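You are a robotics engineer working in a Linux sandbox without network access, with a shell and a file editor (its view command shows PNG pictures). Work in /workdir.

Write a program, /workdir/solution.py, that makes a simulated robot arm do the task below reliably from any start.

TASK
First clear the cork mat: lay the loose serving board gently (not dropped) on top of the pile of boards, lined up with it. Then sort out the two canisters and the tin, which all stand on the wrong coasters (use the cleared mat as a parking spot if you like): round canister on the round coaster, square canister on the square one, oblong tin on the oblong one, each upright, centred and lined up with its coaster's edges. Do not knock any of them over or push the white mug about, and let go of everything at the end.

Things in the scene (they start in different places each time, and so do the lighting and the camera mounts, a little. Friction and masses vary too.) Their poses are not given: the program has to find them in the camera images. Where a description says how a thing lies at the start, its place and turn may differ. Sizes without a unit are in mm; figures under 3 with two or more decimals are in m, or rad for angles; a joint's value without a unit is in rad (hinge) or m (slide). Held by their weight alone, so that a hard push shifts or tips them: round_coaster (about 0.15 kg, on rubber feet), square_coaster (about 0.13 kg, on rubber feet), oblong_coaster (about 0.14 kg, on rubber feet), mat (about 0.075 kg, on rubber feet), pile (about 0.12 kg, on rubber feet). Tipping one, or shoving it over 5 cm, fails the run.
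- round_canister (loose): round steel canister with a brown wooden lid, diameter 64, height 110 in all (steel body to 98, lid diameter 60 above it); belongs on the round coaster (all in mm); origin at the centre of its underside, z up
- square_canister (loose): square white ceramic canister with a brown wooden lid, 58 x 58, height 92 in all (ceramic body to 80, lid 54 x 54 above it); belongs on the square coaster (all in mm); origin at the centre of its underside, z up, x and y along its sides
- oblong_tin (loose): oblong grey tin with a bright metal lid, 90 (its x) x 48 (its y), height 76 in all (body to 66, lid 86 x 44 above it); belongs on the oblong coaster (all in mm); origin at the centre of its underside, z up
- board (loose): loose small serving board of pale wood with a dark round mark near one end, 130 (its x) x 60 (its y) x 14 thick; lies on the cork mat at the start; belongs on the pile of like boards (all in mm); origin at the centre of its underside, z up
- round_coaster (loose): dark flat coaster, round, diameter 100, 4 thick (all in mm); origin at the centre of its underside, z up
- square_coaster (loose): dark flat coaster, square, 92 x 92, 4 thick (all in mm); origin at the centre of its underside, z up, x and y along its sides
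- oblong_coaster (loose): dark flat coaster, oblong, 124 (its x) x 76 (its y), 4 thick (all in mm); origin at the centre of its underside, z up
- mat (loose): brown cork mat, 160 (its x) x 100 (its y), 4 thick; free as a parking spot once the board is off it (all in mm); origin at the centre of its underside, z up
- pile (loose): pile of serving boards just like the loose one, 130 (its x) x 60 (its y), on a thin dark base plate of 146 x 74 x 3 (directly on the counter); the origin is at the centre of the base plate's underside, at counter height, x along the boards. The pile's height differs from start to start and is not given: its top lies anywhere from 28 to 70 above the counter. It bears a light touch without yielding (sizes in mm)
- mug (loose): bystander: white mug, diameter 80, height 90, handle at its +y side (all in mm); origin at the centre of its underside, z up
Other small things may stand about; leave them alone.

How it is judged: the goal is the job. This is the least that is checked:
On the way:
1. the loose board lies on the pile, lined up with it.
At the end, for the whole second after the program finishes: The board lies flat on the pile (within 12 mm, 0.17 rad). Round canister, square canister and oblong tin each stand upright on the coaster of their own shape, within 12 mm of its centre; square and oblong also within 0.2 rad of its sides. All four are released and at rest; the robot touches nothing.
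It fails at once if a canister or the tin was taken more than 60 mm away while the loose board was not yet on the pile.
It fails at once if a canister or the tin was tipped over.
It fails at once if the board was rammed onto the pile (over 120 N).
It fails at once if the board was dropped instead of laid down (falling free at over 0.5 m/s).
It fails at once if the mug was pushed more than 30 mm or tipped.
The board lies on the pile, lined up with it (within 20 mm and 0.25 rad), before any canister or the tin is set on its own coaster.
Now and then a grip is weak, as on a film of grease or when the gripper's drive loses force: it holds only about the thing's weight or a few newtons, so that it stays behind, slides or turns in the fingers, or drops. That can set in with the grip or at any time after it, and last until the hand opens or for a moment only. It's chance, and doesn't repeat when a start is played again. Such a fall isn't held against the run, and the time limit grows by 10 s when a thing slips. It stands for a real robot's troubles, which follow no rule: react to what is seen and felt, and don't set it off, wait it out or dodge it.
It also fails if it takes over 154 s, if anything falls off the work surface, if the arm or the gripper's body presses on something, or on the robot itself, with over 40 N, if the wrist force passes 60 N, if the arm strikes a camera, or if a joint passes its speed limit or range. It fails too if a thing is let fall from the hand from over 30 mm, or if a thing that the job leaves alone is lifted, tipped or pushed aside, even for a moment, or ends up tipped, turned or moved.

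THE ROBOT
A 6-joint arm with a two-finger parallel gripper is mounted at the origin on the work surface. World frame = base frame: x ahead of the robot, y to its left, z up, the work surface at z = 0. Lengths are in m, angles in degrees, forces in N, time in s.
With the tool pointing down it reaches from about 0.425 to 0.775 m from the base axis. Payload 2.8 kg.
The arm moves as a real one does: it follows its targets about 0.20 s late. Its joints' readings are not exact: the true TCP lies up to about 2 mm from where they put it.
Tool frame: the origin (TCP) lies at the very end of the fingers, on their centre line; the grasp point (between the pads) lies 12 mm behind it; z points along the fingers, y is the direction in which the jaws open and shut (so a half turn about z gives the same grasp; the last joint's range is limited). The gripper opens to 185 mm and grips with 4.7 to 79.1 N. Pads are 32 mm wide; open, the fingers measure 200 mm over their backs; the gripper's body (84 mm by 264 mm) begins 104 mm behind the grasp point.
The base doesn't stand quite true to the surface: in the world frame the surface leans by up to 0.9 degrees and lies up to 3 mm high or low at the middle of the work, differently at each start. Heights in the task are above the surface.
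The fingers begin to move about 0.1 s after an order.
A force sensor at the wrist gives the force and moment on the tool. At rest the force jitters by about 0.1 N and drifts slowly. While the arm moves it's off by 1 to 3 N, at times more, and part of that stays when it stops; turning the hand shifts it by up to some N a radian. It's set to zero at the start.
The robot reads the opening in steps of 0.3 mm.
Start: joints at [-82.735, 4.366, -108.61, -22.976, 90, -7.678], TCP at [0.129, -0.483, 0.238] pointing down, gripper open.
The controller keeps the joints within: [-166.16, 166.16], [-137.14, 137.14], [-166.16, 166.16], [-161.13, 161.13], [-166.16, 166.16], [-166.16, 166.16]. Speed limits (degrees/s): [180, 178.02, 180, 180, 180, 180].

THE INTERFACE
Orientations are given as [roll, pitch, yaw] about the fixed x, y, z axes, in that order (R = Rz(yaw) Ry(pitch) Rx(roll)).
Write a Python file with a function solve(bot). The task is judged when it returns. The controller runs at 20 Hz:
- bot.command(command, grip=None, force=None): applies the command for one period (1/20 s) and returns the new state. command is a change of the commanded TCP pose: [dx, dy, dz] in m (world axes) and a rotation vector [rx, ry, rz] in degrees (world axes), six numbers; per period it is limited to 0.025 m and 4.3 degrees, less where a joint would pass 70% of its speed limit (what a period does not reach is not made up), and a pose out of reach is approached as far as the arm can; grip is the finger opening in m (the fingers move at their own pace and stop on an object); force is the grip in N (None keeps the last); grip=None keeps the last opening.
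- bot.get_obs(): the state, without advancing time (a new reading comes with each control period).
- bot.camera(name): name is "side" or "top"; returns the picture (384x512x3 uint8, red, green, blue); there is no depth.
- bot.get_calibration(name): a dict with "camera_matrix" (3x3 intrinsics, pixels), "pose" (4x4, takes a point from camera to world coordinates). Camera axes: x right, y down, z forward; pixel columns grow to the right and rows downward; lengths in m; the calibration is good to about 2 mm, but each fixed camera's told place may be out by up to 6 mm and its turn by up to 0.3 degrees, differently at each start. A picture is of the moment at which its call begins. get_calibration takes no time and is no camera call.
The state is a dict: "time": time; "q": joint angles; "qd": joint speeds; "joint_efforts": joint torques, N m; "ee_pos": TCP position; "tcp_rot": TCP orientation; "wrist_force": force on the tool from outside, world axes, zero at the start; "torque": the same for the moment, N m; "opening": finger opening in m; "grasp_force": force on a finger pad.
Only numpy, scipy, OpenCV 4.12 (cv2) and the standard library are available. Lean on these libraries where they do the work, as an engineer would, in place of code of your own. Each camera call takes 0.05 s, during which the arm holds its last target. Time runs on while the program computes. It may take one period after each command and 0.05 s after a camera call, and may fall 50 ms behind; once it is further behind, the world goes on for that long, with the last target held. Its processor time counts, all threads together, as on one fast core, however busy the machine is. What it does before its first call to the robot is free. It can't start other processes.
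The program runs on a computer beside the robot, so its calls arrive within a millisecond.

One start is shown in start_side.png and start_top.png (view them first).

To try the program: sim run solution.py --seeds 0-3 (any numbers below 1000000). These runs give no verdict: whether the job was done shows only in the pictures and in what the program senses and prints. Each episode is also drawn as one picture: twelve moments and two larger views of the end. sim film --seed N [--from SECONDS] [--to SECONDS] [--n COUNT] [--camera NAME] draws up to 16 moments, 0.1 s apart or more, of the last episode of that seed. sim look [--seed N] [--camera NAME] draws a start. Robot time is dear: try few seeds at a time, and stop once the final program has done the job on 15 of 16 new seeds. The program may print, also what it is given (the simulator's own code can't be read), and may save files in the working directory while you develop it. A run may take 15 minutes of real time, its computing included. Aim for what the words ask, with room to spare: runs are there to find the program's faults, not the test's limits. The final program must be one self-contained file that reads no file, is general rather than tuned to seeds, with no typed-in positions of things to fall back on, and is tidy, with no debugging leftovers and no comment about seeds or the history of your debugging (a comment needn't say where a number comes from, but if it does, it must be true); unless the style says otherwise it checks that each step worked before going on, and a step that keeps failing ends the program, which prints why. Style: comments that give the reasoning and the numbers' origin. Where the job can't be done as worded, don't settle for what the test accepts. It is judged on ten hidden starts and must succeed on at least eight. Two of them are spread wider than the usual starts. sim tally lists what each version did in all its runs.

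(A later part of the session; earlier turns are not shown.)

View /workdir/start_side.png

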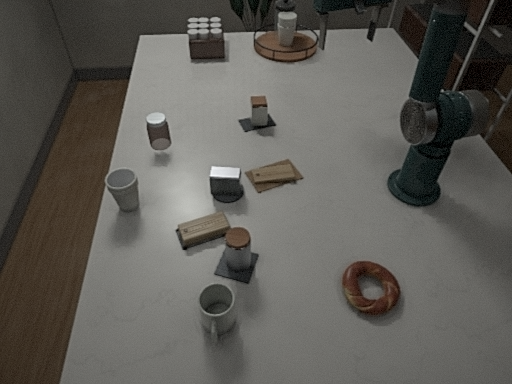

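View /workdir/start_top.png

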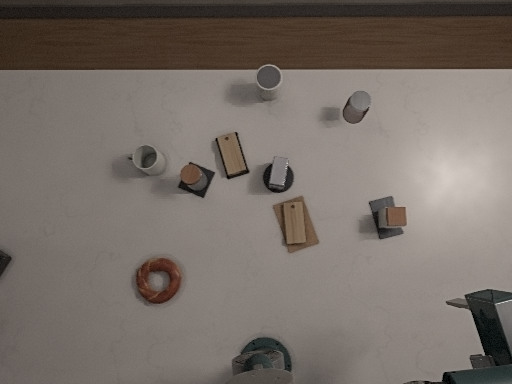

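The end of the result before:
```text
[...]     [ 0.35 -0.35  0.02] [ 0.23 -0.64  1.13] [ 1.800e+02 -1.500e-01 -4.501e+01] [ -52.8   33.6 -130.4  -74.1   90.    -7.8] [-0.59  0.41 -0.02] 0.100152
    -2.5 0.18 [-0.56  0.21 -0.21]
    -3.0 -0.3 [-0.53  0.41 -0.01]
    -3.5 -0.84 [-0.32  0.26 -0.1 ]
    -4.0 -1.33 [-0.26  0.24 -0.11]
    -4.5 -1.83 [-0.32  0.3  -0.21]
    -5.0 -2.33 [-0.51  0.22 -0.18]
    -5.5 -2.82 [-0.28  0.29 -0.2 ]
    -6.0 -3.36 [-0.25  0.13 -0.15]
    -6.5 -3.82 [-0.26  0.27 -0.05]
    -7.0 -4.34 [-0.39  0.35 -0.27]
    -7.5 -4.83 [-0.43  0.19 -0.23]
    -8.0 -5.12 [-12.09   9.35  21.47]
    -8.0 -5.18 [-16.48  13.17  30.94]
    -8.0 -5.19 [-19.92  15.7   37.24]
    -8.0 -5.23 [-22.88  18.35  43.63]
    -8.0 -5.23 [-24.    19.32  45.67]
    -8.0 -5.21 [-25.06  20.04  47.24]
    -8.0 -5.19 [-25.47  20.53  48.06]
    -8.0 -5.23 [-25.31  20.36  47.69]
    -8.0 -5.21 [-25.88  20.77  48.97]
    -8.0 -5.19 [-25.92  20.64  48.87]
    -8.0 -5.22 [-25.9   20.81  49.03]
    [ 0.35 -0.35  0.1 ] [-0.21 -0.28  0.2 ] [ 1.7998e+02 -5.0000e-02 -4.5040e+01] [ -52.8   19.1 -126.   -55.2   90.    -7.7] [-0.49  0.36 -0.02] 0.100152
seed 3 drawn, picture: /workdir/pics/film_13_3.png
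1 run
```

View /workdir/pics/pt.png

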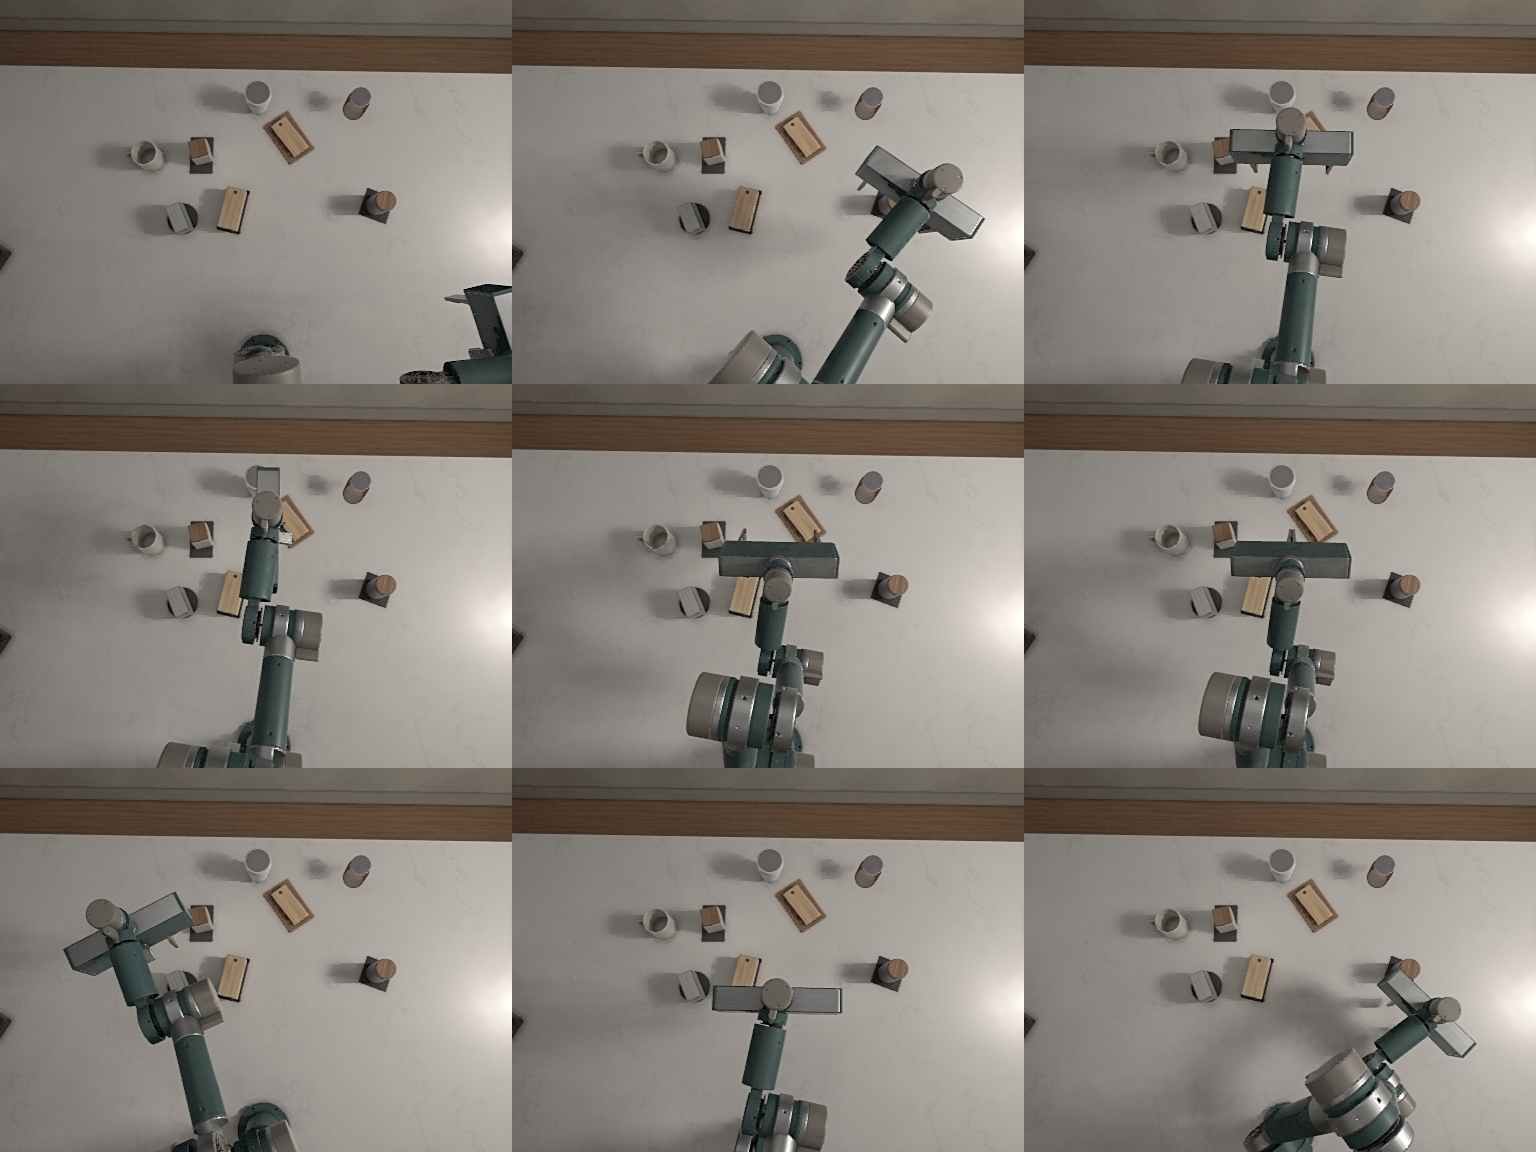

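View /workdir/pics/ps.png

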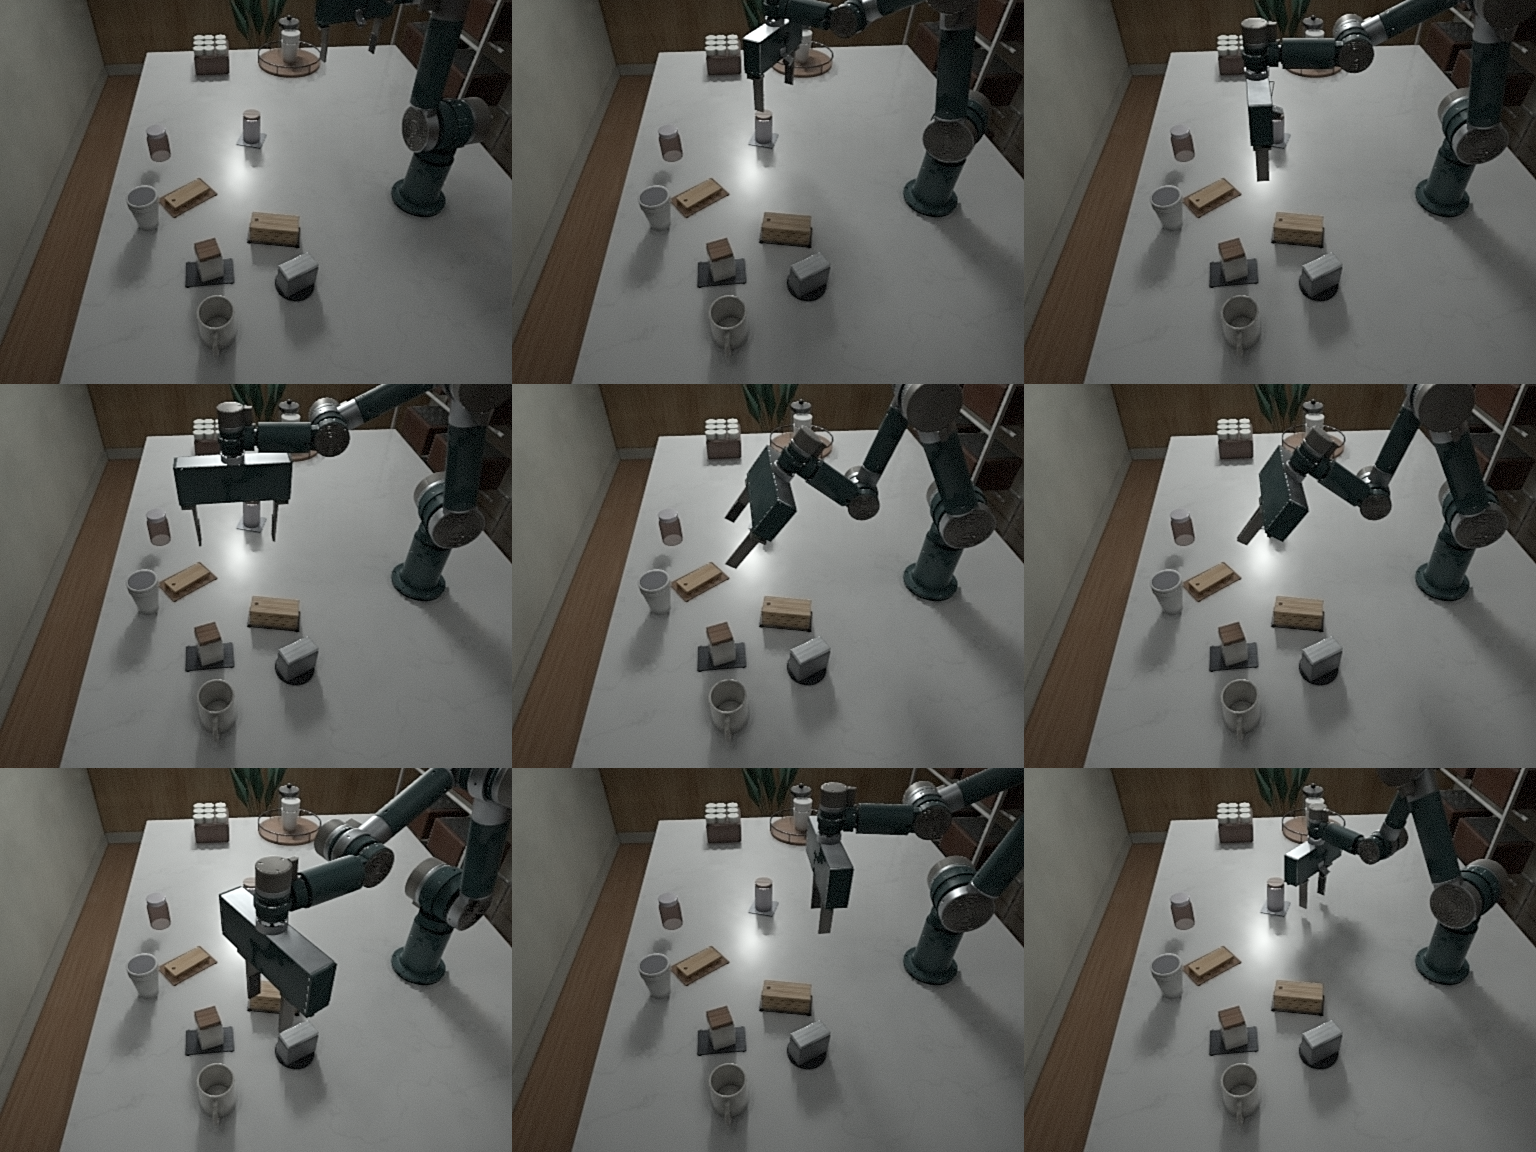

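```bash
cd /workdir; cat > a.py <<'E'
import pickle,cv2,numpy as np,glob
np.set_printoptions(precision=2,suppress=True,linewidth=150)
l,s,ct,cs=pickle.load(open('probe.pkl','rb'))
for p,o in l[:56:2]+l[-24:-8]: print(round(o['time'],2),p*1e3,o['ee_pos']*1e3,o['wrist_force'],(o['torque']*1e3).round())
print([ (round(o['opening']*1e3),round(o['grasp_force'],1)) for p,o in l[215:265]])
from scipy.spatial.transform import Rotation as Rot
out=[]
for k,c in ((1,ct),(2,cs)):
  row=[]
  for i in (1,2,3,6,7):
    o=s[i][0];R=Rot.from_euler('xyz',o['tcp_rot'],degrees=True).as_matrix()
    pr=lambda P:(lambda q:q[:,:2]/q[:,2:])((P-c['pose'][:3,3])@c['pose'][:3,:3]@c['camera_matrix'].T)
    B=np.array([[x,y,z] for x in(-.03,.03) for y in(-.132,.132) for z in(-.116,-.2)])@R.T+o['ee_pos']
    u=pr(B);m=u.mean(0)
    M=np.array([[4,0,300-4*m[0]],[0,4,300-4*m[1]]])
    im=cv2.warpAffine(s[i][k][...,::-1],M,(600,600),flags=cv2.INTER_CUBIC);im=cv2.convertScaleAbs(im,alpha=1.6)
    for q in u: cv2.circle(im,tuple(np.int32(M@[*q,1])),3,(0,0,255),-1)
    row.append(im)
  out+=row
cv2.imwrite('pics/z.png',np.vstack([np.hstack(out[i:i+3]) for i in (0,3,6)]))
E
python3 a.py
```

View /workdir/pics/z.png

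```text
0.15 [ 129.5  -482.26  237.64] [ 128.89 -482.6   237.71] [ 0.02 -0.03 -0.06] [ 3. -2. -0.]
0.25 [ 134.06 -479.67  237.1 ] [ 128.91 -482.59  237.69] [-0.01  0.01 -0.1 ] [-3. -6.  0.]
0.35 [ 142.71 -474.75  236.08] [ 130.43 -482.18  237.73] [-0.81 -0.39 -0.65] [-35.  67. -15.]
0.45 [ 154.97 -467.78  234.64] [ 136.1  -480.57  238.6 ] [-0.92 -0.88  0.2 ] [-51.  65.  12.]
0.55 [ 170.36 -459.02  232.84] [ 145.56 -475.02  237.49] [-0.48 -0.15  0.53] [-26.  51.   2.]
0.65 [ 188.4  -448.77  230.72] [ 158.38 -467.17  235.5 ] [-0.34 -0.06  0.1 ] [-16.  42.  -7.]
0.75 [ 208.61 -437.27  228.35] [ 174.06 -458.21  233.58] [-0.59 -0.14  0.18] [-17.  33.   6.]
0.85 [ 230.5  -424.82  225.77] [ 192.15 -448.12  231.59] [-0.44  1.47 -0.57] [-20.  41.  -7.]
0.95 [ 253.6  -411.69  223.06] [ 212.31 -436.78  229.28] [-0.39  0.02 -0.34] [-10.  30.   1.]
1.05 [ 277.42 -398.14  220.27] [ 234.08 -424.46  227.14] [-0.58  0.41 -1.61] [-11.  19.   1.]
1.15 [ 301.49 -384.46  217.44] [ 257.06 -411.64  226.23] [-0.8   0.38 -0.11] [ 4. 20. -4.]
1.25 [ 325.31 -370.91  214.64] [ 280.68 -398.37  224.2 ] [-0.61 -0.3   0.63] [18.  4. -2.]
1.35 [ 348.4  -357.77  211.93] [ 303.9  -383.92  220.23] [-0.56 -0.48  1.26] [-8. -9. -4.]
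1.45 [ 370.3  -345.32  209.36] [ 326.15 -368.74  215.09] [ 0.52  0.08 -0.39] [42.  9. -3.]
1.55 [ 390.51 -333.83  206.99] [ 348.63 -355.68  212.24] [-0.03 -0.84 -0.41] [ 22. -21.  -4.]
1.65 [ 408.55 -323.57  204.87] [ 370.06 -343.52  209.88] [-1.05  0.3   0.35] [ 10. -31.  -5.]
1.75 [ 423.94 -314.82  203.06] [ 389.67 -332.16  207.54] [ 0.19 -0.2   0.44] [ 24. -33.   7.]
1.85 [ 436.2  -307.85  201.62] [ 407.14 -322.04  205.45] [-0.44 -0.53 -0.  ] [ 38. -35.  -3.]
1.95 [ 444.85 -302.93  200.6 ] [ 421.95 -313.46  203.66] [ 0.07 -0.49 -0.21] [ 53. -32.  -5.]
2.05 [ 449.41 -300.34  200.07] [ 434.1  -307.32  202.52] [-0.86  0.67 -0.16] [ 46. -40.   2.]
2.15 [ 450. -300.  200.] [ 442.64 -303.44  201.61] [-0.44  0.58  0.11] [ 35. -52.   3.]
2.25 [ 450. -300.  200.] [ 447.03 -301.45  201.01] [-0.29  0.58 -0.16] [ 40. -30.  -8.]
2.35 [ 450. -300.  200.] [ 448.68 -300.84  200.82] [-0.52  0.37 -0.21] [32. -8. -2.]
2.45 [ 450. -300.  200.] [ 449.32 -300.75  200.89] [-0.74  0.08 -0.24] [  8.   5. -21.]
2.55 [ 450. -300.  200.] [ 449.59 -300.74  200.91] [-0.82  0.12 -0.15] [ 10.   5. -17.]
2.65 [ 450. -300.  200.] [ 449.77 -300.67  200.88] [-0.7   0.27 -0.37] [ 18.   2. -12.]
2.85 [ 450.18 -299.45  200.  ] [ 449.95 -300.53  200.81] [-0.71  0.14 -0.24] [17.  3. -4.]
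2.95 [ 451.6  -295.19  200.  ] [ 450.15 -300.28  200.82] [-1.04  0.02 -0.4 ] [-7. 18.  4.]
28.15 [ 350.   -350.     37.93] [ 347.37 -347.09    8.23] [ 0.04  0.33 -1.61] [26.  3. -5.]
28.2 [ 350. -350.   46.] [ 347.49 -347.23   14.62] [-0.25 -0.14 -1.15] [ 0.  5. -4.]
28.25 [ 350.   -350.     54.07] [ 347.68 -347.5    21.62] [-0.32 -0.23 -1.2 ] [ 4. -3. -0.]
28.3 [ 350.   -350.     61.98] [ 347.85 -347.69   29.  ] [-1.07  0.29 -0.55] [3. 6. 4.]
28.35 [ 350.   -350.     69.57] [ 347.99 -347.9    36.67] [-0.87  0.3   0.44] [ 7. -7. -3.]
28.4 [ 350.   -350.     76.67] [ 348.13 -348.07   44.49] [-0.05  0.13  0.1 ] [ 9. -9. -4.]
28.45 [ 350.   -350.     83.12] [ 348.26 -348.23   52.25] [-0.05  0.78 -0.34] [15. -9. -1.]
28.5 [ 350.   -350.     88.77] [ 348.38 -348.42   59.87] [-0.16  0.74 -0.31] [ 9. -7. -0.]
28.55 [ 350.   -350.     93.44] [ 348.51 -348.57   67.16] [-0.28  0.42 -0.29] [14. -4. -6.]
28.6 [ 350.   -350.     96.98] [ 348.61 -348.72   73.93] [-0.27  0.09 -0.27] [5. 3. 3.]
28.65 [ 350.   -350.     99.22] [ 348.71 -348.85   80.07] [-0.5  -0.16 -0.3 ] [15. 10.  5.]
28.7 [ 350. -350.  100.] [ 348.81 -348.98   85.37] [-0.47  0.74 -0.03] [ 6. -2. -7.]
28.75 [ 350. -350.  100.] [ 348.9  -349.08   89.7 ] [0.09 0.35 0.45] [21. -7.  6.]
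28.8 [ 350. -350.  100.] [ 348.92 -349.14   92.88] [-0.61  0.38  0.72] [12.  1.  4.]
28.85 [ 350. -350.  100.] [ 349.   -349.23   95.13] [-0.58  0.19  0.24] [11.  1.  2.]
28.9 [ 350. -350.  100.] [ 349.12 -349.42   96.69] [-0.28  0.49  0.08] [  6.   4. -10.]
[(185, 0.0), (185, 0.0), (185, 0.0), (185, 0.0), (185, 0.0), (181, 0.0), (173, 0.0), (164, 0.0), (155, 0.0), (146, 0.0), (136, 0.0), (127, 0.0), (118, 0.0), (108, 0.0), (99, 0.0), (89, 0.0), (80, 0.0), (71, 0.0), (61, 0.0), (52, 0.0), (42, 0.0), (33, 0.0), (23, 0.0), (14, 0.0), (6, 0.0), (2, 0.0), (1, 0.0), (0, 0.0), (0, 0.0), (0, 0.0), (0, 0.0), (0, 0.0), (0, 0.0), (0, 0.0), (0, 0.0), (0, 0.0), (0, 0.0), (0, 0.0), (0, 0.0), (0, 0.0), (0, 0.0), (0, 0.0), (0, 0.0), (0, 0.0), (0, 0.0), (0, 0.0), (0, 0.0), (0, 0.0), (0, 0.0), (5, 0.0)]
```

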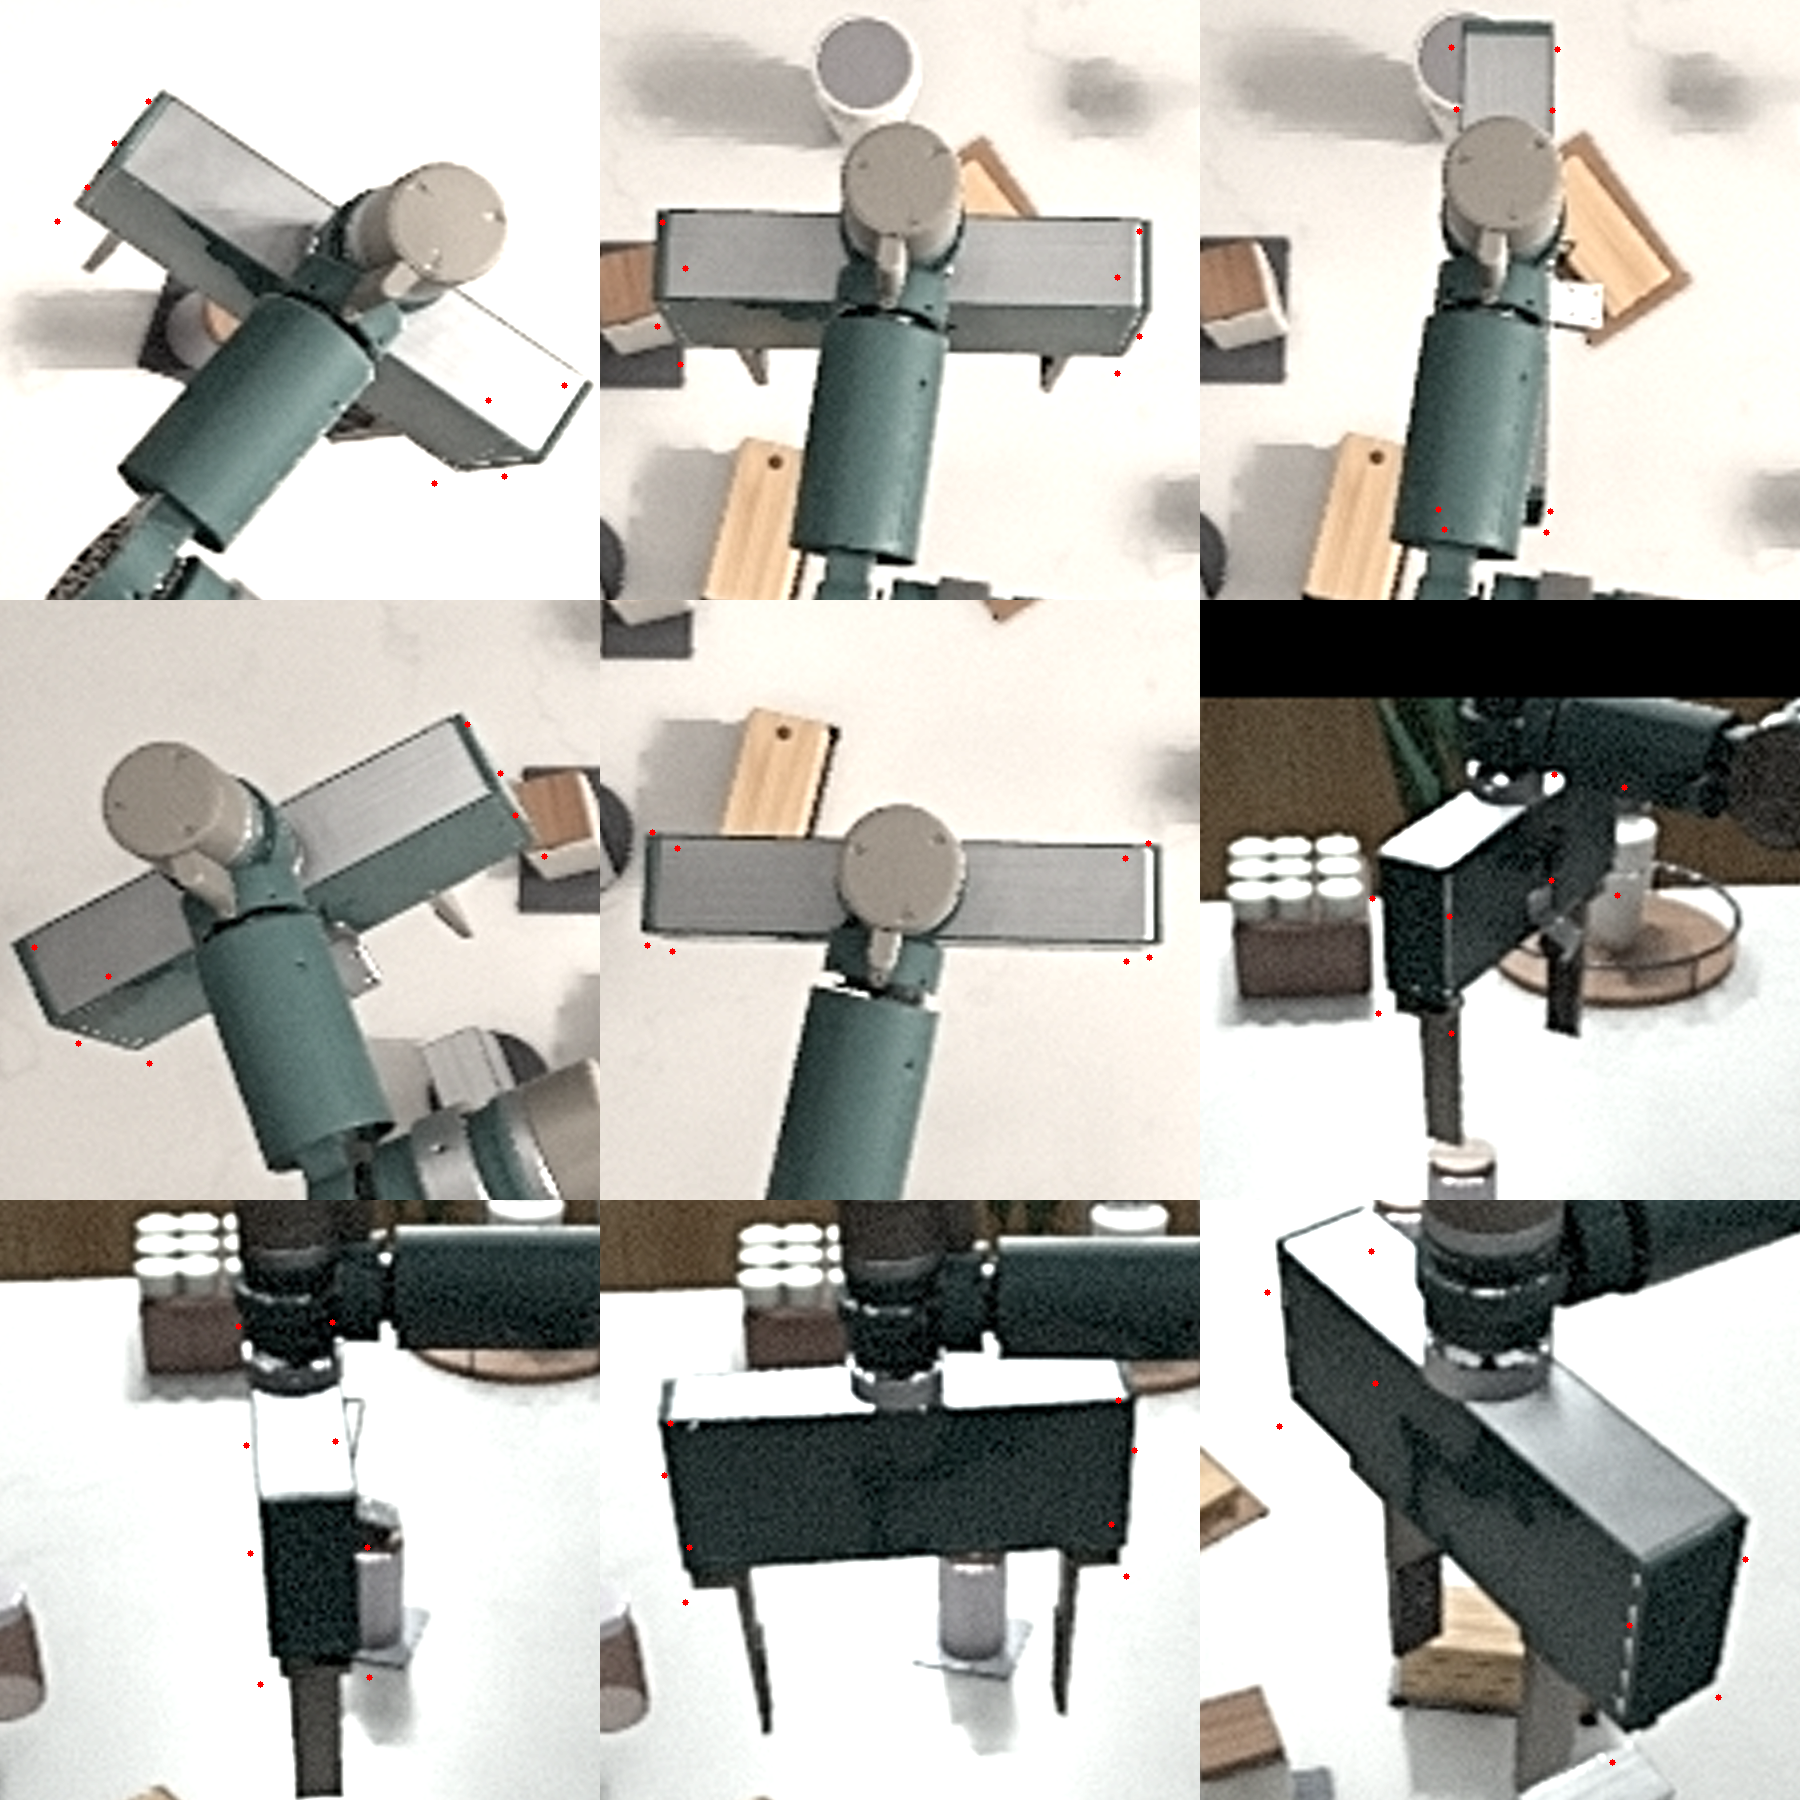

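```bash
cd /workdir; cat > a.py <<'E'
import pickle,cv2,numpy as np,glob
D=[pickle.load(open(f,'rb')) for f in sorted(glob.glob('data/*.pkl'))]
rows=[]
for d in D:
    I=np.mean(d['top'],0).astype(np.float32)
    sm=cv2.resize(I,None,fx=.25,fy=.25,interpolation=cv2.INTER_AREA).astype(np.uint8)
    bg=cv2.resize(cv2.medianBlur(sm,25),(512,384)).astype(np.float32)
    r=I/bg
    dark=((r.max(2)<.5)).astype(np.uint8); dark[:100]=0;dark[280:]=0;dark[:,:60]=0;dark[:,440:]=0
    warm=np.log((r[...,0]+.01)/(r[...,2]+.01))
    m=((r.mean(2)<.5)|(warm>.2)).astype(np.uint8); m[:100]=0;m[:,:60]=0;m[:,440:]=0;m[275:]=0
    m=cv2.morphologyEx(m,cv2.MORPH_CLOSE,np.ones((5,5)))
    n,lab,st,c=cv2.connectedComponentsWithStats(m)
    idx=np.argsort(-st[1:,4])[:7]+1
    row=[cv2.resize(cv2.getRectSubPix(np.float32(r),(56,56),tuple(c[i])),None,fx=4.5,fy=4.5,interpolation=cv2.INTER_CUBIC) for i in idx]
    row+= [np.zeros_like(row[0])]*(7-len(row))
    rows.append(np.hstack(row))
cv2.imwrite('pics/z.png',np.clip(np.vstack(rows[:6])[...,::-1]*190,0,255))
cv2.imwrite('pics/z2.png',np.clip(np.vstack(rows[6:])[...,::-1]*190,0,255))
# triangulate jar and cup tops
d=D[0]
def ray(c,u): return c['pose'][:3,3], c['pose'][:3,:3]@np.linalg.solve(c['camera_matrix'],[*u,1])
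for n,a,b in (('jar',(335,102),(156,134)),('cup',(262,89),(134,180)),('mug',(128,166),(231,312))):
    o1,r1=ray(d['cal_top'],a);o2,r2=ray(d['cal_side'],b)
    t=np.linalg.lstsq(np.c_[r1,-r2],o2-o1,rcond=None)[0];print(n,o1+t[0]*r1,o2+t[1]*r2)
E
python3 a.py
```

View /workdir/pics/z.png

View /workdir/pics/z2.png

```text
jar [ 0.79950208 -0.23235419  0.10309165] [ 0.80134132 -0.23266464  0.10399056]
cup [ 0.84172084 -0.00552387  0.11542428] [ 0.84667927 -0.00631735  0.11789369]
mug [0.60941207 0.40834649 0.09381143] [0.6145738  0.40679421 0.09464551]
[ WARN:0@0.778] global loadsave.cpp:1063 imwrite_ Unsupported depth image for selected encoder is fallbacked to CV_8U.
```

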